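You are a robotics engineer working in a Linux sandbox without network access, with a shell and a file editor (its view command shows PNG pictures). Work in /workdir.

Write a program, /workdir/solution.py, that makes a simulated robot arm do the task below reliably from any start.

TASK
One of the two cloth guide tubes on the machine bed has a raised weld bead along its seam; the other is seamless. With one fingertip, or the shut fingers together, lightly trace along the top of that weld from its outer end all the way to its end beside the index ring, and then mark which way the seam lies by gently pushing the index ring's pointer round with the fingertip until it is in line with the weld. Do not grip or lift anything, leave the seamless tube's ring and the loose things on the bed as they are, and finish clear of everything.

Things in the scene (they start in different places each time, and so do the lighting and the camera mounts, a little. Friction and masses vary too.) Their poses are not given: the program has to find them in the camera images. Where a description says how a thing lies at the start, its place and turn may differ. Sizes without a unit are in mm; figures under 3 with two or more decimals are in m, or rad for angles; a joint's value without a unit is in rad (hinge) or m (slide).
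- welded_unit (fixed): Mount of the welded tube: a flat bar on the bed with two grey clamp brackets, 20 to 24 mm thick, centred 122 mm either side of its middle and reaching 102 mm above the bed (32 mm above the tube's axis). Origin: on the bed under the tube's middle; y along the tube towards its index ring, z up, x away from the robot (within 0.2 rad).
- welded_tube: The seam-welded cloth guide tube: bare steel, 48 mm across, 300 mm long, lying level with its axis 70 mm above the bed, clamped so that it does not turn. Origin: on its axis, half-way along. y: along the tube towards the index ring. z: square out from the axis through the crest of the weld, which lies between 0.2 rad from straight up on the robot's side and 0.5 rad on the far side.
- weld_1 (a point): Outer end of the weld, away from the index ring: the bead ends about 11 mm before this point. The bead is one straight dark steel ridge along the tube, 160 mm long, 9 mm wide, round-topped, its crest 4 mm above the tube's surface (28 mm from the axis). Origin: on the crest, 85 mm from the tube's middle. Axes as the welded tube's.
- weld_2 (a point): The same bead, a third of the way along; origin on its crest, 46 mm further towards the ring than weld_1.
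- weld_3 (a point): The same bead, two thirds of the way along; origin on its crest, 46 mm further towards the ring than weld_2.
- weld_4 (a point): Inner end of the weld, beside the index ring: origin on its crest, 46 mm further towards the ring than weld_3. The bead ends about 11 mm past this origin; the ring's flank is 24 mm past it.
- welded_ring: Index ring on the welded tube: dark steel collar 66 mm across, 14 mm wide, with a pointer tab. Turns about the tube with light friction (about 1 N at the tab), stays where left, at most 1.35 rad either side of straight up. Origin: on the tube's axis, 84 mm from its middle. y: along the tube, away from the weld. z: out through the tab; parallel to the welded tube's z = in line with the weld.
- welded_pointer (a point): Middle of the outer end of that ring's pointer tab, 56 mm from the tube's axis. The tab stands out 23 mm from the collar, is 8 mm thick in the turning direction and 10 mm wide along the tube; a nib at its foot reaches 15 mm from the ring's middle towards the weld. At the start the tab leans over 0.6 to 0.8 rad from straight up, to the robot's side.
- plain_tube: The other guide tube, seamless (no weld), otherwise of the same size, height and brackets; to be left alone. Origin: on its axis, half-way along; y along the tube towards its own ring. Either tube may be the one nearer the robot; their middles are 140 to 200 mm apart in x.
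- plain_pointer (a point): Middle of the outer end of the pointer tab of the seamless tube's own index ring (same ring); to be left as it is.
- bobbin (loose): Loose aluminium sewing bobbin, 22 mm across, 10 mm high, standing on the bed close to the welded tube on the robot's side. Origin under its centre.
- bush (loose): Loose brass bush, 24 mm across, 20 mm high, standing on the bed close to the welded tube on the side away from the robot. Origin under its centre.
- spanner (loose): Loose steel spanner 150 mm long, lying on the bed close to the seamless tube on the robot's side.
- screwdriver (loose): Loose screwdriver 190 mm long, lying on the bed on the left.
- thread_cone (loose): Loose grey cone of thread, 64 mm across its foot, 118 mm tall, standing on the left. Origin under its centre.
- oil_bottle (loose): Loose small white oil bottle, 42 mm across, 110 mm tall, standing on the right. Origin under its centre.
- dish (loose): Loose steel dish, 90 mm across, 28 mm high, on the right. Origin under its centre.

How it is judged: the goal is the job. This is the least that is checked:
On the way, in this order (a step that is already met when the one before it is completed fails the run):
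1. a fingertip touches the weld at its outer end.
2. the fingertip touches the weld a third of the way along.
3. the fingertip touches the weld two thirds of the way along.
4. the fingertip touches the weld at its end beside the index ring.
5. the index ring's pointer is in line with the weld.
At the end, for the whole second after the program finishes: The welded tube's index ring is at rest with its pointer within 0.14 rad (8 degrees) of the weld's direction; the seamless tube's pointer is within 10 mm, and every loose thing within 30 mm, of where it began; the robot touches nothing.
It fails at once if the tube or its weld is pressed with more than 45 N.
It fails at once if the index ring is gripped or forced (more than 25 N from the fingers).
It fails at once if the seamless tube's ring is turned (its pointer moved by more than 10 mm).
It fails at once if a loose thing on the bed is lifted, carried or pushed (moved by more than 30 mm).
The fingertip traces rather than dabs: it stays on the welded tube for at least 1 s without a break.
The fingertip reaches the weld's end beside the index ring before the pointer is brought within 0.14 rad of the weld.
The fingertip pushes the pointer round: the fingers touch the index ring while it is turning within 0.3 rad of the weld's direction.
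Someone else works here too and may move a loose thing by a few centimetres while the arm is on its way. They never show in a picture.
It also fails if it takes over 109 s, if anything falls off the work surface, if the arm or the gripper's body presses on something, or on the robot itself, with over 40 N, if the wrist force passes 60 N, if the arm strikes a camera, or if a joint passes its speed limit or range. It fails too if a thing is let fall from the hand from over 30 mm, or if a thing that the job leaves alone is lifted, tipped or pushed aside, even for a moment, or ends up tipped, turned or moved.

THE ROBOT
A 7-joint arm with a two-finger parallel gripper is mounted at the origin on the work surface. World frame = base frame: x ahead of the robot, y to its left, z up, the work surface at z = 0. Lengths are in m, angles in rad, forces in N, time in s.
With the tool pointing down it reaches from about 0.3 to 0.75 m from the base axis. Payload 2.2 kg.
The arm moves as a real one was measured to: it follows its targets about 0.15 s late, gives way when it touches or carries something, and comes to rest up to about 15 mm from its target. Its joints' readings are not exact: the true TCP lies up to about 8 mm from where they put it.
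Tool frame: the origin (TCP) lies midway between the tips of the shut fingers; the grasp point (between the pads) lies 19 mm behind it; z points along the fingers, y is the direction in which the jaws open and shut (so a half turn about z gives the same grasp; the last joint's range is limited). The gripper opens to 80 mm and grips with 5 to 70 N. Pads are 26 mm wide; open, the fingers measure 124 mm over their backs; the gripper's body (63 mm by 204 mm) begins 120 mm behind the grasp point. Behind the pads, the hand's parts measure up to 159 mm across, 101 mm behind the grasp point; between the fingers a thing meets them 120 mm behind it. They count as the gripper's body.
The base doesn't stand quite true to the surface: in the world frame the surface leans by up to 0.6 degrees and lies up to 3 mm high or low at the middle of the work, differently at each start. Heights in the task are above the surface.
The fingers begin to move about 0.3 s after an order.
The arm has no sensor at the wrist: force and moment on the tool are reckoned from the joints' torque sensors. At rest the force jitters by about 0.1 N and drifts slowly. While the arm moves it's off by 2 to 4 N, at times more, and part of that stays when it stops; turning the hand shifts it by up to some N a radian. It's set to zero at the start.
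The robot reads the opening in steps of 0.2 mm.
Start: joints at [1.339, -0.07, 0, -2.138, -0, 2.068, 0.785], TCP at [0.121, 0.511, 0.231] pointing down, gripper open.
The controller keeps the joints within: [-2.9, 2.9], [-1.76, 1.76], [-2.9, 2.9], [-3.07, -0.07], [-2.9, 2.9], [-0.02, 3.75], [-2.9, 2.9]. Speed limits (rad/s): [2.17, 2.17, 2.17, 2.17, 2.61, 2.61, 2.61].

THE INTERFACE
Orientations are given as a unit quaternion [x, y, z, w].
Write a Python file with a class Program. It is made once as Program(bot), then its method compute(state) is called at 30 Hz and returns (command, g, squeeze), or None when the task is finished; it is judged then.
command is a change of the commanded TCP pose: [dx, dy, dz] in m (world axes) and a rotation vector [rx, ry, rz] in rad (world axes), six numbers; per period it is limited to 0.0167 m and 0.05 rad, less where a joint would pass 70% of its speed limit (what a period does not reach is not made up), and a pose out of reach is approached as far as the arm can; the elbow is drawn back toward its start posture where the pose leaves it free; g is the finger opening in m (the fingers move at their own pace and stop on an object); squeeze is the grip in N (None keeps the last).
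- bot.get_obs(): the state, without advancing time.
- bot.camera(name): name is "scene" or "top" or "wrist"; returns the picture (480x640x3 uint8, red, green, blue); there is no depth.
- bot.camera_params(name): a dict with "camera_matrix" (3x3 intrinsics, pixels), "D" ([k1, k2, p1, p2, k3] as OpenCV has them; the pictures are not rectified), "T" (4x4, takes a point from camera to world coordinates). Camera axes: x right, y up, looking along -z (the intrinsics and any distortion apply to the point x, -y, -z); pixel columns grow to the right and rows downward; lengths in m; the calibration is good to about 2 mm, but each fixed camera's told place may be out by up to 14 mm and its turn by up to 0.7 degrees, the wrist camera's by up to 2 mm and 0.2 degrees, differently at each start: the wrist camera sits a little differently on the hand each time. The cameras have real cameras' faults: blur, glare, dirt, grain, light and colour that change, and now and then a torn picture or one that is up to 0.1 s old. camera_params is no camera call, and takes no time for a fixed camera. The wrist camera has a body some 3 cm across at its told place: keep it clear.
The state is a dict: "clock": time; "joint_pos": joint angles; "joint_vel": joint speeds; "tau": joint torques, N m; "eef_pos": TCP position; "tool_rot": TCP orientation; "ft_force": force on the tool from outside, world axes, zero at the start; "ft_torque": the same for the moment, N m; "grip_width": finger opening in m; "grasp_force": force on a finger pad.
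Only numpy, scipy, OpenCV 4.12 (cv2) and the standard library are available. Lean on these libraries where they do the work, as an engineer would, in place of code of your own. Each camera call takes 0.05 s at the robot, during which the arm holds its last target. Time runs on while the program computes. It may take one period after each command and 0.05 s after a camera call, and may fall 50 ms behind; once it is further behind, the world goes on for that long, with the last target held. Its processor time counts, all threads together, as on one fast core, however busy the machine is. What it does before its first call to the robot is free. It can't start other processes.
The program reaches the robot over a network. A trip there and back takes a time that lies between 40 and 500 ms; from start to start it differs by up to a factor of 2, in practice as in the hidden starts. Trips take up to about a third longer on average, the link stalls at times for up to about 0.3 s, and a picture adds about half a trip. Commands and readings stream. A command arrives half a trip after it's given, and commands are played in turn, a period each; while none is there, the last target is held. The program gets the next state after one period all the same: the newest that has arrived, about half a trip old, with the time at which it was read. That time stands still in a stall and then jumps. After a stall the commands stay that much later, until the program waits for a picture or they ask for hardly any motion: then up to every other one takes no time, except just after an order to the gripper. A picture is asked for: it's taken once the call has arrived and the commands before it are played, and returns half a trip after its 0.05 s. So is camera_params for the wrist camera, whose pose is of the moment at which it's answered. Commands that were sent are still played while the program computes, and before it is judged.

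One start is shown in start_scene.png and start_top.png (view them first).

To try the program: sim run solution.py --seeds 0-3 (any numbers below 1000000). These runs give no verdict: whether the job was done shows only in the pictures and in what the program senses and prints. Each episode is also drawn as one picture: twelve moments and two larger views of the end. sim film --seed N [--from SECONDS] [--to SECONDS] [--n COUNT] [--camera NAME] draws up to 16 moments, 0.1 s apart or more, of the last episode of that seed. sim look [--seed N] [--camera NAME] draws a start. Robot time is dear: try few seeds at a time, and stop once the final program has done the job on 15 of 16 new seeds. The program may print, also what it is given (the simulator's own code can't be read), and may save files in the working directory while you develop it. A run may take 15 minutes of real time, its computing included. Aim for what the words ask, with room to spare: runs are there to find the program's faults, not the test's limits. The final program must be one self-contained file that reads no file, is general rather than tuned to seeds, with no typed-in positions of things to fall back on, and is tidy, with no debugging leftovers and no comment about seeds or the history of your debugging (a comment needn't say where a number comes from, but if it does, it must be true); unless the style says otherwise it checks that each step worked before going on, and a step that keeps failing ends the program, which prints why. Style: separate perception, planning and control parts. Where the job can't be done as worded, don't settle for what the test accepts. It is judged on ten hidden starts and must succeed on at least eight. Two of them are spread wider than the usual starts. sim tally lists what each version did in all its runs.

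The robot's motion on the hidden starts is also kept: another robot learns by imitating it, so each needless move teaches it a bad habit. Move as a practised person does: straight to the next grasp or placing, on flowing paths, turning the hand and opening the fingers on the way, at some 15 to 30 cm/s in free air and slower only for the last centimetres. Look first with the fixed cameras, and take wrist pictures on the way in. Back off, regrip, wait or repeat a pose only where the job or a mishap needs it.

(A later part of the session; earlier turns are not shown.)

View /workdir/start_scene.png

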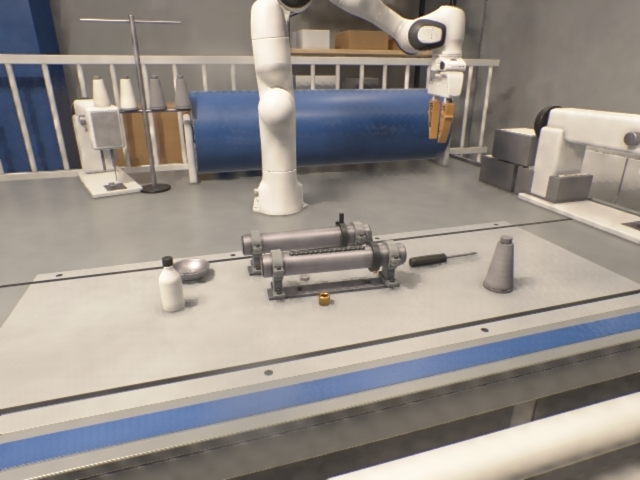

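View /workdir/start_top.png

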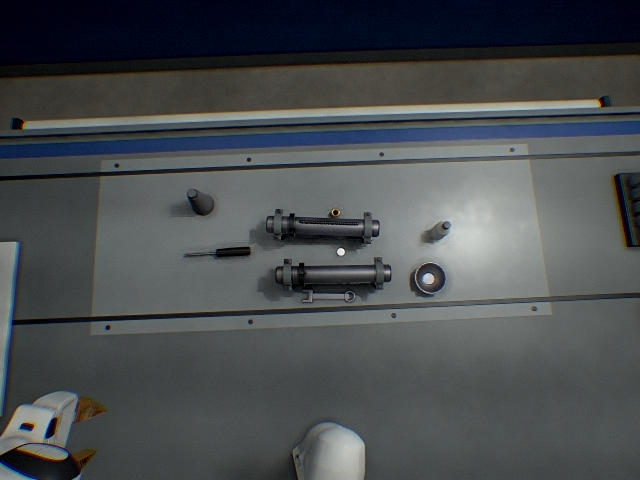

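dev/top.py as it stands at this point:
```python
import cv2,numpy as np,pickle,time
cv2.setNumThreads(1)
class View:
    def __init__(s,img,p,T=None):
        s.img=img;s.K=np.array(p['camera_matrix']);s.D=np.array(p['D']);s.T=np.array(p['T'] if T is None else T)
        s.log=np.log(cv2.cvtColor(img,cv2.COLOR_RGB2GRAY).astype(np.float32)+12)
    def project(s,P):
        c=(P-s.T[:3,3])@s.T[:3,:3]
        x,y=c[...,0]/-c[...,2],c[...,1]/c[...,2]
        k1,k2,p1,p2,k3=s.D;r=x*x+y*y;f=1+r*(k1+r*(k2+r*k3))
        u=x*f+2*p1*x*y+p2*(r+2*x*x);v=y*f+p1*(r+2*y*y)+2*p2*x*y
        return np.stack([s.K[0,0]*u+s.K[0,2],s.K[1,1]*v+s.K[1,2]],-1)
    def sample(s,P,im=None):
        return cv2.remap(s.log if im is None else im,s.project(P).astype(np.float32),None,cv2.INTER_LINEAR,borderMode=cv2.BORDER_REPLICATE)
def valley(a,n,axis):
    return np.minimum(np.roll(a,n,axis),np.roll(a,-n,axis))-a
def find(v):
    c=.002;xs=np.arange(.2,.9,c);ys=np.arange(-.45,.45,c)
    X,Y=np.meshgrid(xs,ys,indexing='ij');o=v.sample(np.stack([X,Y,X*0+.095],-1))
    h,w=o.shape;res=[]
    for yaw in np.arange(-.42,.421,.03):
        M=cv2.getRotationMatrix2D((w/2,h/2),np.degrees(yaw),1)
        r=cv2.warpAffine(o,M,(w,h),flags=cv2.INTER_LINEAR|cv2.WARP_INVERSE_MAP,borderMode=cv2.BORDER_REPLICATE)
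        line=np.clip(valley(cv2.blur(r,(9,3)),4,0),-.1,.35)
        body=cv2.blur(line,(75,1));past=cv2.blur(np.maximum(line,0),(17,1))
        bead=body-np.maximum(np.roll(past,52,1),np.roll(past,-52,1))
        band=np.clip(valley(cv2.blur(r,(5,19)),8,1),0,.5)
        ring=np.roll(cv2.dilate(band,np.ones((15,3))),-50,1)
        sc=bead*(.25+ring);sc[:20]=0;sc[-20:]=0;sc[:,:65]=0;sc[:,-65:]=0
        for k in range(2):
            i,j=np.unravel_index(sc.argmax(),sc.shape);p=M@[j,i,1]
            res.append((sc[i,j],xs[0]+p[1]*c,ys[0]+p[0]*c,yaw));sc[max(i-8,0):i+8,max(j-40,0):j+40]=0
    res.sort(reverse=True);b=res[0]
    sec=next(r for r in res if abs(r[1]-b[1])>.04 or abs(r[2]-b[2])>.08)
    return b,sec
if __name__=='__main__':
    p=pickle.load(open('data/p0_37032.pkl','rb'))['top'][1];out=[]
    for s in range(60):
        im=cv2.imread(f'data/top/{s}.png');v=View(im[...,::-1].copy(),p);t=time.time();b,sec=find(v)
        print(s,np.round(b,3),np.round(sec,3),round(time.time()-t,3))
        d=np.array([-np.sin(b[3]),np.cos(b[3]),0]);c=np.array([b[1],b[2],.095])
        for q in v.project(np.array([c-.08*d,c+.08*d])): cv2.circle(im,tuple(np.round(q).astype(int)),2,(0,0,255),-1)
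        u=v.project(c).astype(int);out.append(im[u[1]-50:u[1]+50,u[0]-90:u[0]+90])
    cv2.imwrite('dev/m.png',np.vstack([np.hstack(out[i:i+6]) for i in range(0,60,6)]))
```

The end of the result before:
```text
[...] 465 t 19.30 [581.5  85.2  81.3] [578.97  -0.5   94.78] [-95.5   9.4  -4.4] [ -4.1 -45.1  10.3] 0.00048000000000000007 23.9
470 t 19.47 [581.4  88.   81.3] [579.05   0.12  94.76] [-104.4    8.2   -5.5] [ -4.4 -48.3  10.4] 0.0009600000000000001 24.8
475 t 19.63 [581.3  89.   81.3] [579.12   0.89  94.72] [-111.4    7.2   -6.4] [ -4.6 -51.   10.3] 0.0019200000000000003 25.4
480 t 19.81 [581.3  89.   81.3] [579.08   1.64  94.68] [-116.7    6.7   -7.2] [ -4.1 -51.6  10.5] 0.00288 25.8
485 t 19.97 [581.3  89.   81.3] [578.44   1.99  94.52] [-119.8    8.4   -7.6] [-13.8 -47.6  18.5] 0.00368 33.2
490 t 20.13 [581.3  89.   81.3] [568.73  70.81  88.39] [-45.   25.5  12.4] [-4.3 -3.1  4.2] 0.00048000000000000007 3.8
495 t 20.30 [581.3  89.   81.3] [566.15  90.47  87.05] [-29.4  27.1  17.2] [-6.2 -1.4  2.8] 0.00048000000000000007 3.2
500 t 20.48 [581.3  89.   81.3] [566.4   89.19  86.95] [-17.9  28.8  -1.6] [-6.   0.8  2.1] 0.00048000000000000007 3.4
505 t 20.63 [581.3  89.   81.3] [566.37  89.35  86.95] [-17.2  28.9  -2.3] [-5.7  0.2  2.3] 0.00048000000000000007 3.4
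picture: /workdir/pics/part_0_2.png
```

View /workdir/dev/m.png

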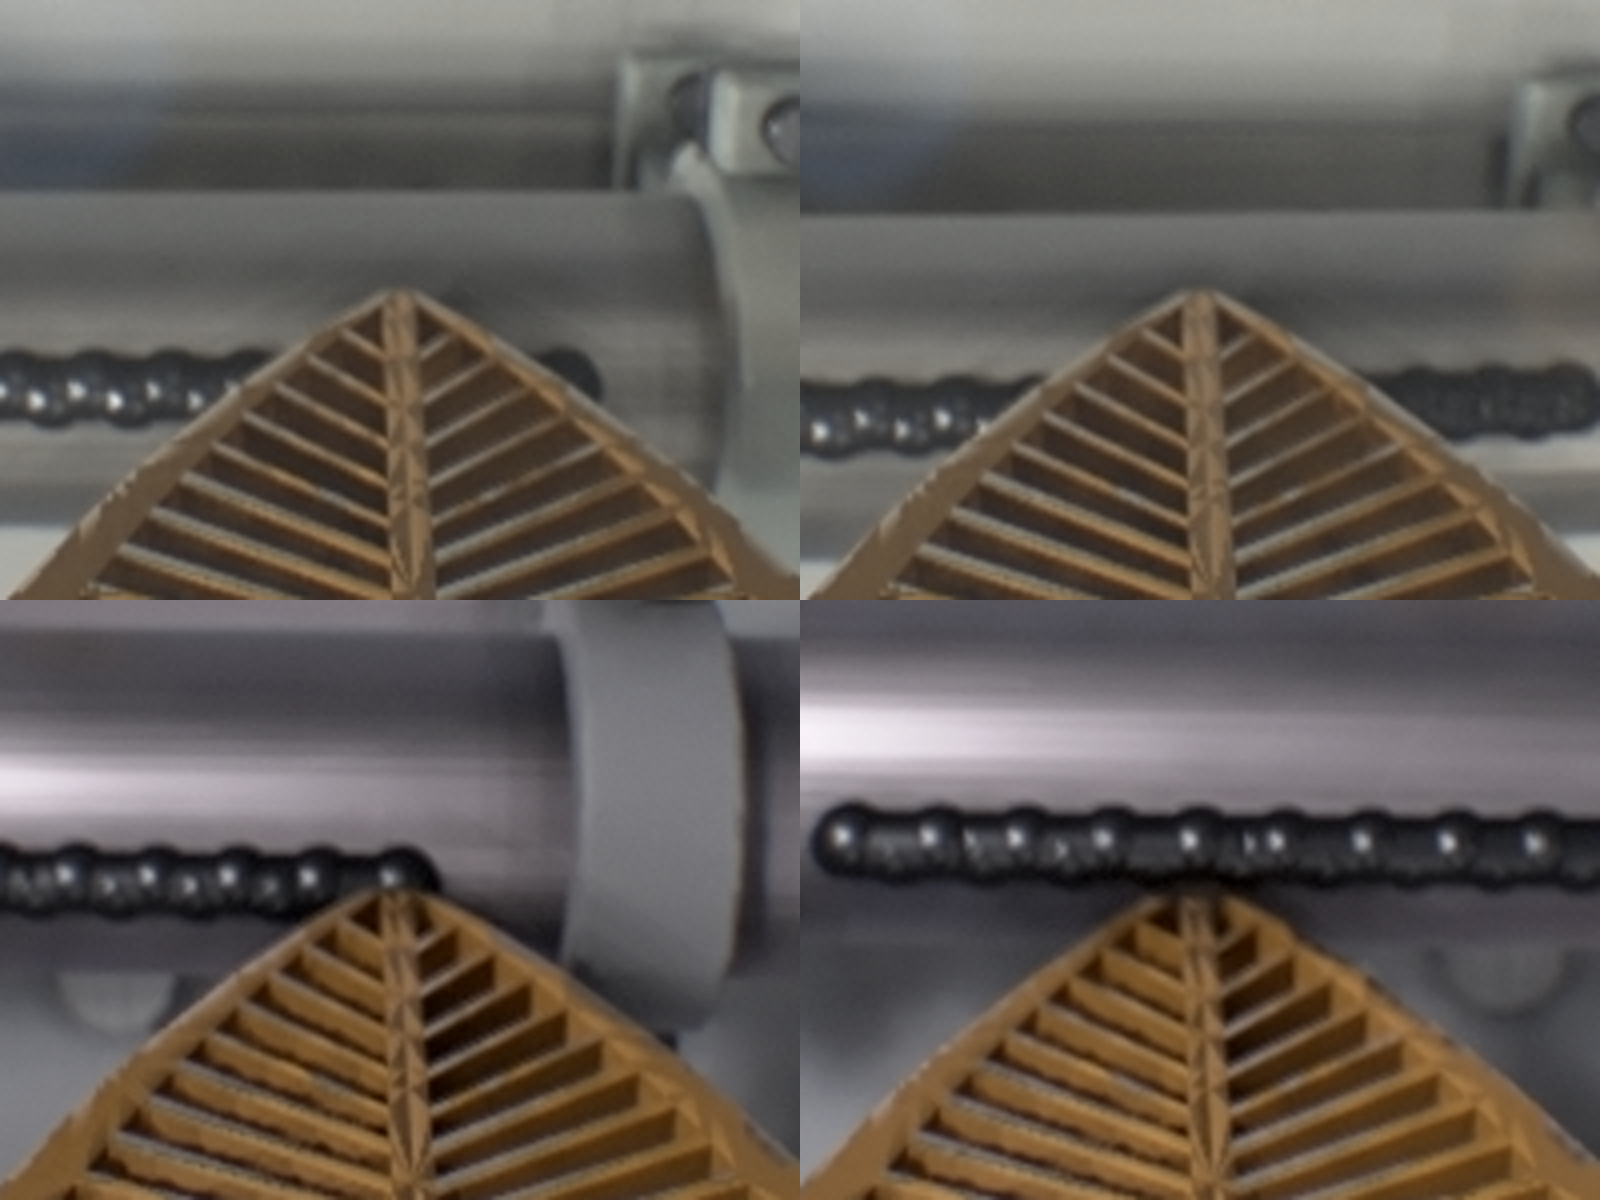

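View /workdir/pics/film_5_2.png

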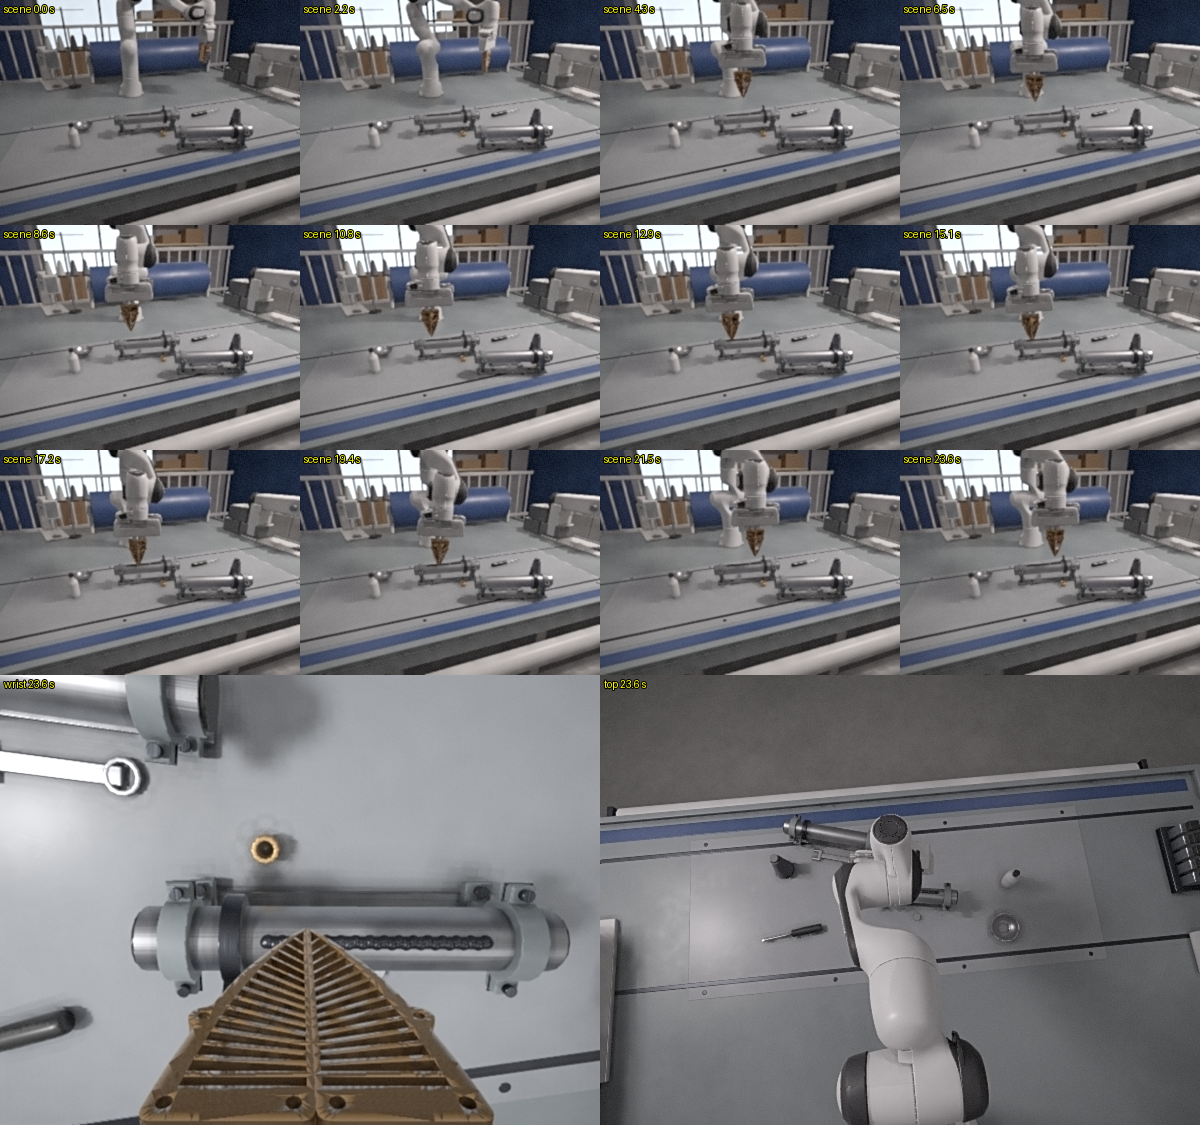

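```bash
cd /workdir; python3 - <<'E'
s=open('dev/top.py').read()
a=s.index("        line=np.clip");b=s.index("        for k in range(2)")
s=s[:a]+'''        sm=cv2.blur(r,(3,3))
        line=cv2.blur(np.sqrt(np.clip(valley(cv2.blur(r,(9,3)),4,0),0,.8)),(75,1))**2
        body=cv2.blur(sm,(75,1));peak=cv2.dilate(sm,np.ones((1,5)))
        ends=np.minimum(np.minimum(np.roll(peak,-43,1),np.roll(peak,44,1)),np.roll(peak,53,1))-body
        band=cv2.erode(valley(cv2.blur(r,(5,5)),7,1),np.ones((11,1)))
        ring=np.roll(cv2.dilate(band,np.ones((5,5))),(3,-50),(0,1))
        sc=np.cbrt(line*np.clip(ends,0,1)*np.clip(ring,0,.5));sc[:20]=0;sc[-20:]=0;sc[:,:65]=0;sc[:,-65:]=0
'''+s[b:]
s=s.replace("round(time.time()-t,3)","'ratio %.2f'%(sec[0]/b[0])")
open('dev/top.py','w').write(s)
E
python3 dev/top.py
python3 - <<'E'
import pickle,cv2,numpy as np
rows=[]
for k,y in ((592,130),(582,85),(436,85)):
    log,pics,b=pickle.load(open(f'/workdir/data/p1_{k}.pkl','rb'))
    rows.append(cv2.resize(pics[2][1][y:y+170,30:550,::-1],None,fx=3.3,fy=3.3,interpolation=cv2.INTER_CUBIC))
cv2.imwrite('/workdir/dev/m2.png',(255*(np.vstack(rows)/255.)**.7).astype(np.uint8))
E
```

View /workdir/dev/m.png

View /workdir/dev/m2.png

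```text
0 [ 0.284  0.48  -0.038 -0.18 ] [0.171 0.686 0.006 0.03 ] ratio 0.60
1 [0.532 0.702 0.034 0.18 ] [0.187 0.548 0.065 0.18 ] ratio 0.35
2 [ 0.666  0.589 -0.062 -0.09 ] [ 0.351  0.769 -0.068  0.15 ] ratio 0.53
3 [ 0.736  0.61   0.018 -0.   ] [ 0.398  0.496 -0.068  0.03 ] ratio 0.54
4 [ 0.608  0.453  0.025 -0.27 ] [ 0.237  0.643 -0.041 -0.24 ] ratio 0.39
5 [ 0.588  0.588  0.006 -0.   ] [ 0.284  0.37   0.07  -0.   ] ratio 0.48
6 [ 0.737  0.452  0.058 -0.12 ] [ 0.246  0.669  0.011 -0.39 ] ratio 0.33
7 [ 0.737  0.579 -0.05  -0.24 ] [ 0.282  0.375  0.022 -0.15 ] ratio 0.38
8 [ 0.672  0.621 -0.032  0.18 ] [ 0.288  0.782 -0.248  0.18 ] ratio 0.43
9 [0.552 0.612 0.003 0.12 ] [ 0.36   0.756  0.222 -0.   ] ratio 0.65
10 [ 0.369  0.581  0.015 -0.18 ] [ 0.235  0.743 -0.035  0.15 ] ratio 0.64
11 [ 0.375  0.492  0.062 -0.27 ] [ 0.12   0.669 -0.016 -0.33 ] ratio 0.32
12 [ 0.669  0.701 -0.068 -0.09 ] [0.303 0.514 0.043 0.09 ] ratio 0.45
13 [ 0.561  0.715  0.016 -0.12 ] [0.184 0.572 0.051 0.12 ] ratio 0.33
14 [0.717 0.624 0.065 0.09 ] [ 0.272  0.517 -0.009  0.21 ] ratio 0.38
15 [ 0.731  0.522 -0.014 -0.24 ] [ 0.27   0.735 -0.083  0.06 ] ratio 0.37
16 [ 0.707  0.561 -0.064 -0.15 ] [ 0.31   0.36  -0.033 -0.06 ] ratio 0.44
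17 [ 0.699  0.506 -0.051 -0.12 ] [ 0.319  0.68  -0.076 -0.33 ] ratio 0.46
18 [ 0.66   0.626  0.023 -0.21 ] [ 0.221  0.569 -0.06   0.18 ] ratio 0.33
19 [ 0.578  0.664 -0.1   -0.15 ] [0.373 0.472 0.003 0.06 ] ratio 0.65
20 [ 0.512  0.622 -0.064 -0.03 ] [ 0.227  0.466 -0.06  -0.12 ] ratio 0.44
21 [ 0.605  0.54  -0.054 -0.   ] [0.377 0.674 0.108 0.12 ] ratio 0.62
22 [ 0.713  0.71   0.013 -0.03 ] [ 0.245  0.52   0.275 -0.24 ] ratio 0.34
23 [ 0.736  0.517  0.038 -0.21 ] [ 0.264  0.701  0.043 -0.27 ] ratio 0.36
24 [ 0.733  0.599  0.035 -0.03 ] [ 0.317  0.499 -0.031  0.09 ] ratio 0.43
25 [ 0.736  0.541 -0.029 -0.09 ] [ 0.254  0.727 -0.121 -0.06 ] ratio 0.35
26 [ 0.662  0.536 -0.074  0.03 ] [ 0.286  0.788  0.168 -0.   ] ratio 0.43
27 [ 0.491  0.725 -0.129 -0.06 ] [ 0.136  0.386 -0.302  0.09 ] ratio 0.28
28 [ 0.735  0.617  0.046 -0.3  ] [ 0.29   0.759 -0.049  0.12 ] ratio 0.39
29 [ 0.728  0.513 -0.098 -0.21 ] [ 0.269  0.692 -0.128 -0.36 ] ratio 0.37
30 [ 0.721  0.524  0.014 -0.   ] [0.326 0.767 0.292 0.06 ] ratio 0.45
31 [ 0.553  0.655 -0.174  0.06 ] [0.186 0.506 0.287 0.39 ] ratio 0.34
32 [ 0.437  0.649  0.071 -0.09 ] [ 0.305  0.534 -0.02   0.21 ] ratio 0.70
33 [ 0.397  0.709 -0.022 -0.15 ] [ 0.19   0.465 -0.035 -0.21 ] ratio 0.48
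34 [ 0.656  0.603 -0.094  0.09 ] [ 0.337  0.78  -0.001 -0.03 ] ratio 0.51
35 [ 0.508  0.57  -0.209  0.15 ] [0.263 0.779 0.253 0.03 ] ratio 0.52
36 [ 0.667  0.477 -0.107  0.09 ] [ 0.336  0.41  -0.304  0.18 ] ratio 0.50
37 [ 0.573  0.67  -0.168  0.09 ] [ 0.246  0.525 -0.072 -0.33 ] ratio 0.43
38 [ 0.736  0.634 -0.07  -0.   ] [ 0.2    0.524  0.256 -0.33 ] ratio 0.27
39 [ 0.338  0.614  0.112 -0.   ] [ 0.19   0.493  0.028 -0.24 ] ratio 0.56
40 [ 0.481  0.59   0.036 -0.21 ] [ 0.375  0.458 -0.051 -0.03 ] ratio 0.78
41 [ 0.642  0.495 -0.037  0.09 ] [ 0.147  0.384 -0.009  0.03 ] ratio 0.23
42 [ 0.735  0.567 -0.034  0.15 ] [0.276 0.688 0.101 0.3  ] ratio 0.38
43 [ 0.636  0.493 -0.108  0.09 ] [ 0.334  0.664 -0.069  0.03 ] ratio 0.52
44 [ 0.702  0.502 -0.151  0.21 ] [ 0.303  0.684  0.01  -0.18 ] ratio 0.43
45 [ 0.536  0.513 -0.105  0.03 ] [ 0.23   0.721 -0.034 -0.21 ] ratio 0.43
46 [ 0.592  0.558 -0.096 -0.   ] [ 0.282  0.764 -0.075  0.24 ] ratio 0.48
47 [ 0.698  0.553  0.089 -0.15 ] [ 0.254  0.786 -0.235 -0.06 ] ratio 0.36
48 [ 0.672  0.534  0.    -0.03 ] [ 0.316  0.707 -0.039 -0.27 ] ratio 0.47
49 [ 0.737  0.522 -0.038 -0.06 ] [ 0.326  0.712 -0.136 -0.15 ] ratio 0.44
50 [ 0.73   0.602 -0.091  0.15 ] [ 0.454  0.763 -0.314 -0.09 ] ratio 0.62
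51 [ 0.433  0.682 -0.022 -0.12 ] [ 0.303  0.516 -0.104 -0.15 ] ratio 0.70
52 [ 0.715  0.585 -0.011 -0.09 ] [ 0.247  0.478  0.026 -0.27 ] ratio 0.34
53 [0.572 0.684 0.061 0.15 ] [0.376 0.518 0.013 0.15 ] ratio 0.66
54 [ 0.58   0.616 -0.072  0.03 ] [ 0.182  0.509  0.233 -0.42 ] ratio 0.31
55 [ 0.508  0.712 -0.103 -0.15 ] [0.254 0.558 0.063 0.36 ] ratio 0.50
56 [ 0.622  0.552 -0.072  0.06 ] [ 0.236  0.717 -0.06   0.15 ] ratio 0.38
57 [ 0.525  0.617 -0.032 -0.12 ] [ 0.151  0.758 -0.218 -0.15 ] ratio 0.29
58 [ 0.482  0.67  -0.033 -0.27 ] [ 0.143  0.481  0.043 -0.12 ] ratio 0.30
59 [ 0.505  0.658 -0.133  0.03 ] [ 0.382  0.501 -0.019 -0.03 ] ratio 0.75
```

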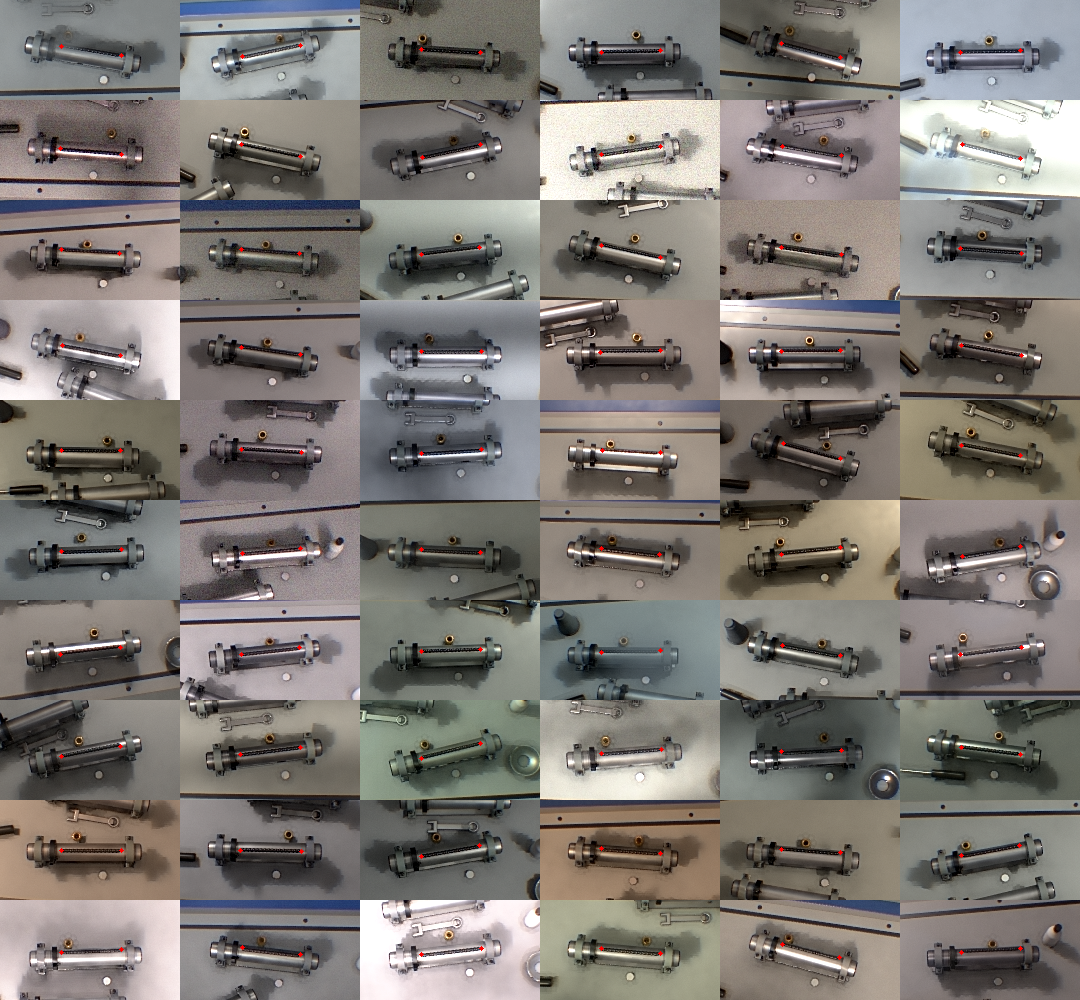

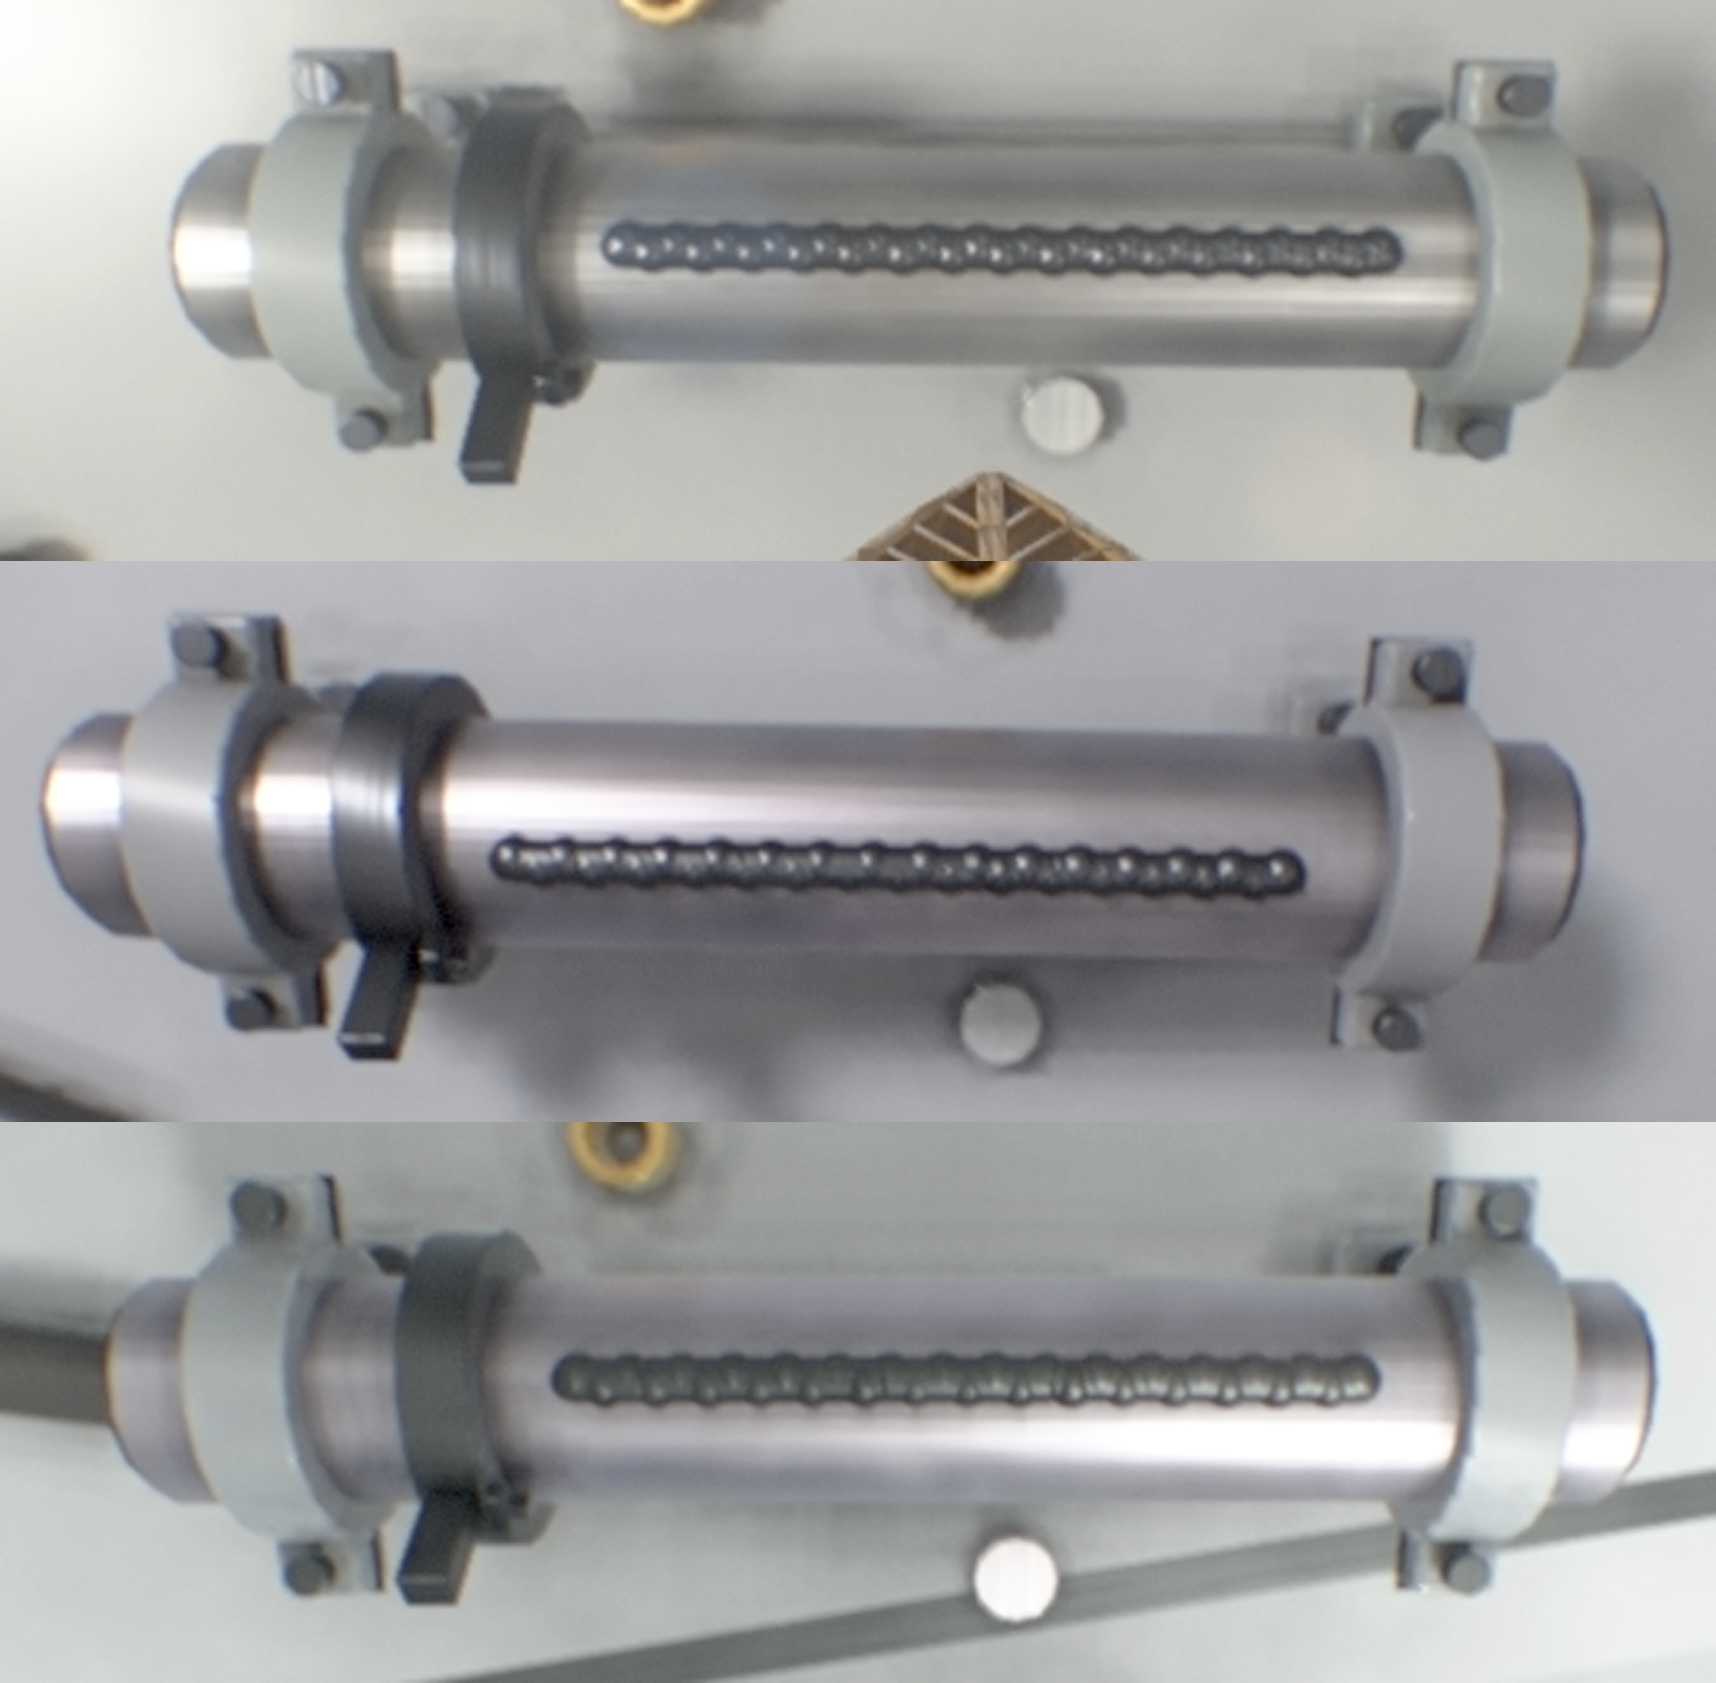

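```bash
cd /workdir; for s in $(seq 60 199); do f=$(sim look --seed $s --camera top | awk '{print $2}'); mv $f data/top/$s.png; done
cat > dev/stats.py <<'E'
import sys;sys.path.insert(0,'dev')
from top import *
p=pickle.load(open('data/p0_37032.pkl','rb'))['top'][1]
def patch(v,b,xs,ys,im=None,dy=0):
    X,Y=np.meshgrid(xs,ys,indexing='ij');c,s=np.cos(b[3]+dy),np.sin(b[3]+dy)
    return v.sample(np.stack([b[1]+c*X-s*Y,b[2]+s*X+c*Y,X*0+.095],-1),im)
V=[]
for s in range(200):
    im=cv2.imread(f'data/top/{s}.png');v=View(im[...,::-1].copy(),p);b,sec=find(v);V.append((v,b,sec,im))
    if sec[0]/b[0]>.72 or b[0]<.35: print('weak',s,np.round(b,3),np.round(sec,3))
f=lambda a:np.clip(cv2.Sobel(cv2.GaussianBlur(a,(0,0),1.2),-1,1,0),-.5,.5)
tp=np.mean([f(patch(v,b,np.arange(-.06,.0401,.002),np.arange(-.15,.1801,.002))) for v,b,_,_ in V],0);tp[:,32:118]=0
out=[]
for s,(v,b,sec,im) in enumerate(V):
    best=(0,)
    for dy in np.arange(-.8,.8,.04):
        r=cv2.matchTemplate(f(patch(v,b,np.arange(-.36,.3401,.002),np.arange(-.45,.4801,.002),dy=dy)),tp,cv2.TM_CCORR);r[125:175,100:200]=0
        i,j=np.unravel_index(r.argmax(),r.shape)
        if r[i,j]>best[0]: best=(r[i,j],(i-150)*2,(j-150)*2,dy)
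    _,X,Y,dy=best;c,sn=np.cos(dy),np.sin(dy)
    ring=np.array([c*X-sn*(Y+100),sn*X+c*(Y+100)-100])
    out.append((np.linalg.norm(ring-[-60,-10]),s,ring.round(),round(dy,2)))
out.sort(key=lambda a:a[0])
for o in out[:16]: print(o)
g=lambda s:cv2.putText(patch(V[s][0],V[s][1],np.arange(.08,-.22,-.001),np.arange(.25,-.15,-.001),V[s][3]),str(s),(5,20),0,.7,(0,0,255),2)
L=[o[1] for o in out[:12]]+sorted(range(200),key=lambda s:-V[s][2][0]/V[s][1][0])[:8]
cv2.imwrite('dev/m.png',np.vstack([np.hstack([g(s) for s in L[i:i+4]]) for i in range(0,20,4)]))
E
python3 dev/stats.py
```

View /workdir/dev/m.png

```text
weak 0 [ 0.284  0.48  -0.038 -0.18 ] [0.171 0.686 0.006 0.03 ]
weak 39 [ 0.338  0.614  0.112 -0.   ] [ 0.19   0.493  0.028 -0.24 ]
weak 40 [ 0.481  0.59   0.036 -0.21 ] [ 0.375  0.458 -0.051 -0.03 ]
weak 59 [ 0.505  0.658 -0.133  0.03 ] [ 0.382  0.501 -0.019 -0.03 ]
weak 60 [0.389 0.71  0.091 0.15 ] [ 0.285  0.567 -0.078  0.24 ]
weak 72 [ 0.3    0.577 -0.031 -0.24 ] [ 0.162  0.45  -0.073 -0.36 ]
weak 94 [ 0.287  0.664  0.013 -0.24 ] [0.271 0.501 0.062 0.33 ]
weak 104 [ 0.549  0.505 -0.035 -0.18 ] [ 0.42   0.695 -0.001 -0.36 ]
weak 115 [ 0.339  0.66  -0.034  0.09 ] [0.109 0.509 0.109 0.27 ]
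weak 116 [ 0.217  0.517 -0.043  0.18 ] [0.17  0.684 0.012 0.03 ]
weak 118 [ 0.258  0.598 -0.028 -0.15 ] [ 0.16   0.395  0.049 -0.06 ]
weak 125 [ 0.255  0.483  0.062 -0.12 ] [ 0.254  0.714 -0.032  0.24 ]
weak 127 [ 0.268  0.591 -0.069  0.15 ] [ 0.24   0.504  0.272 -0.3  ]
weak 150 [ 0.327  0.459  0.056 -0.06 ] [ 0.153  0.704  0.003 -0.03 ]
weak 158 [ 0.328  0.704 -0.042 -0.   ] [ 0.268  0.538 -0.006 -0.03 ]
weak 168 [ 0.155  0.576 -0.073  0.06 ] [ 0.131  0.746 -0.044 -0.   ]
weak 170 [ 0.313  0.672 -0.074  0.12 ] [ 0.15   0.623 -0.032  0.09 ]
weak 174 [ 0.381  0.652  0.056 -0.06 ] [ 0.36   0.51  -0.041 -0.27 ]
weak 177 [ 0.304  0.586 -0.201 -0.03 ] [ 0.212  0.533  0.236 -0.42 ]
weak 183 [ 0.333  0.581 -0.059 -0.15 ] [ 0.278  0.486  0.034 -0.15 ]
weak 186 [ 0.337  0.548 -0.04   0.06 ] [0.307 0.72  0.013 0.03 ]
weak 193 [ 0.419  0.648  0.005 -0.24 ] [ 0.311  0.508 -0.06  -0.   ]
(np.float64(56.89610691544419), 98, array([-111.,  -35.]), np.float64(-0.08))
(np.float64(64.61500676306937), 77, array([-116.,  -42.]), np.float64(-0.28))
(np.float64(67.29672960177027), 52, array([-111.,   34.]), np.float64(-0.12))
(np.float64(67.60915623244767), 20, array([-126.,    5.]), np.float64(-0.04))
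(np.float64(71.29944106814163), 72, array([-106.,  -65.]), np.float64(-0.16))
(np.float64(72.51231071541338), 178, array([-97., -72.]), np.float64(-0.12))
(np.float64(73.25679618765321), 99, array([-114.,  -60.]), np.float64(-0.24))
(np.float64(74.53784237926236), 196, array([-135.,  -10.]), np.float64(-0.44))
(np.float64(76.3754321548002), 81, array([-112.,   46.]), np.float64(-0.16))
(np.float64(78.23653199837068), 24, array([-117.,  -63.]), np.float64(0.08))
(np.float64(84.89994110716457), 74, array([-118.,  -72.]), np.float64(0.0))
(np.float64(85.01402422506682), 115, array([-118.,   52.]), np.float64(-0.08))
(np.float64(85.455636686922), 53, array([-145.,  -13.]), np.float64(0.08))
(np.float64(85.82107905083136), 39, array([-114.,  -77.]), np.float64(-0.2))
(np.float64(91.98497892236279), 110, array([-116.,  -83.]), np.float64(0.08))
(np.float64(92.00387436575376), 182, array([-138.,   39.]), np.float64(0.08))
```

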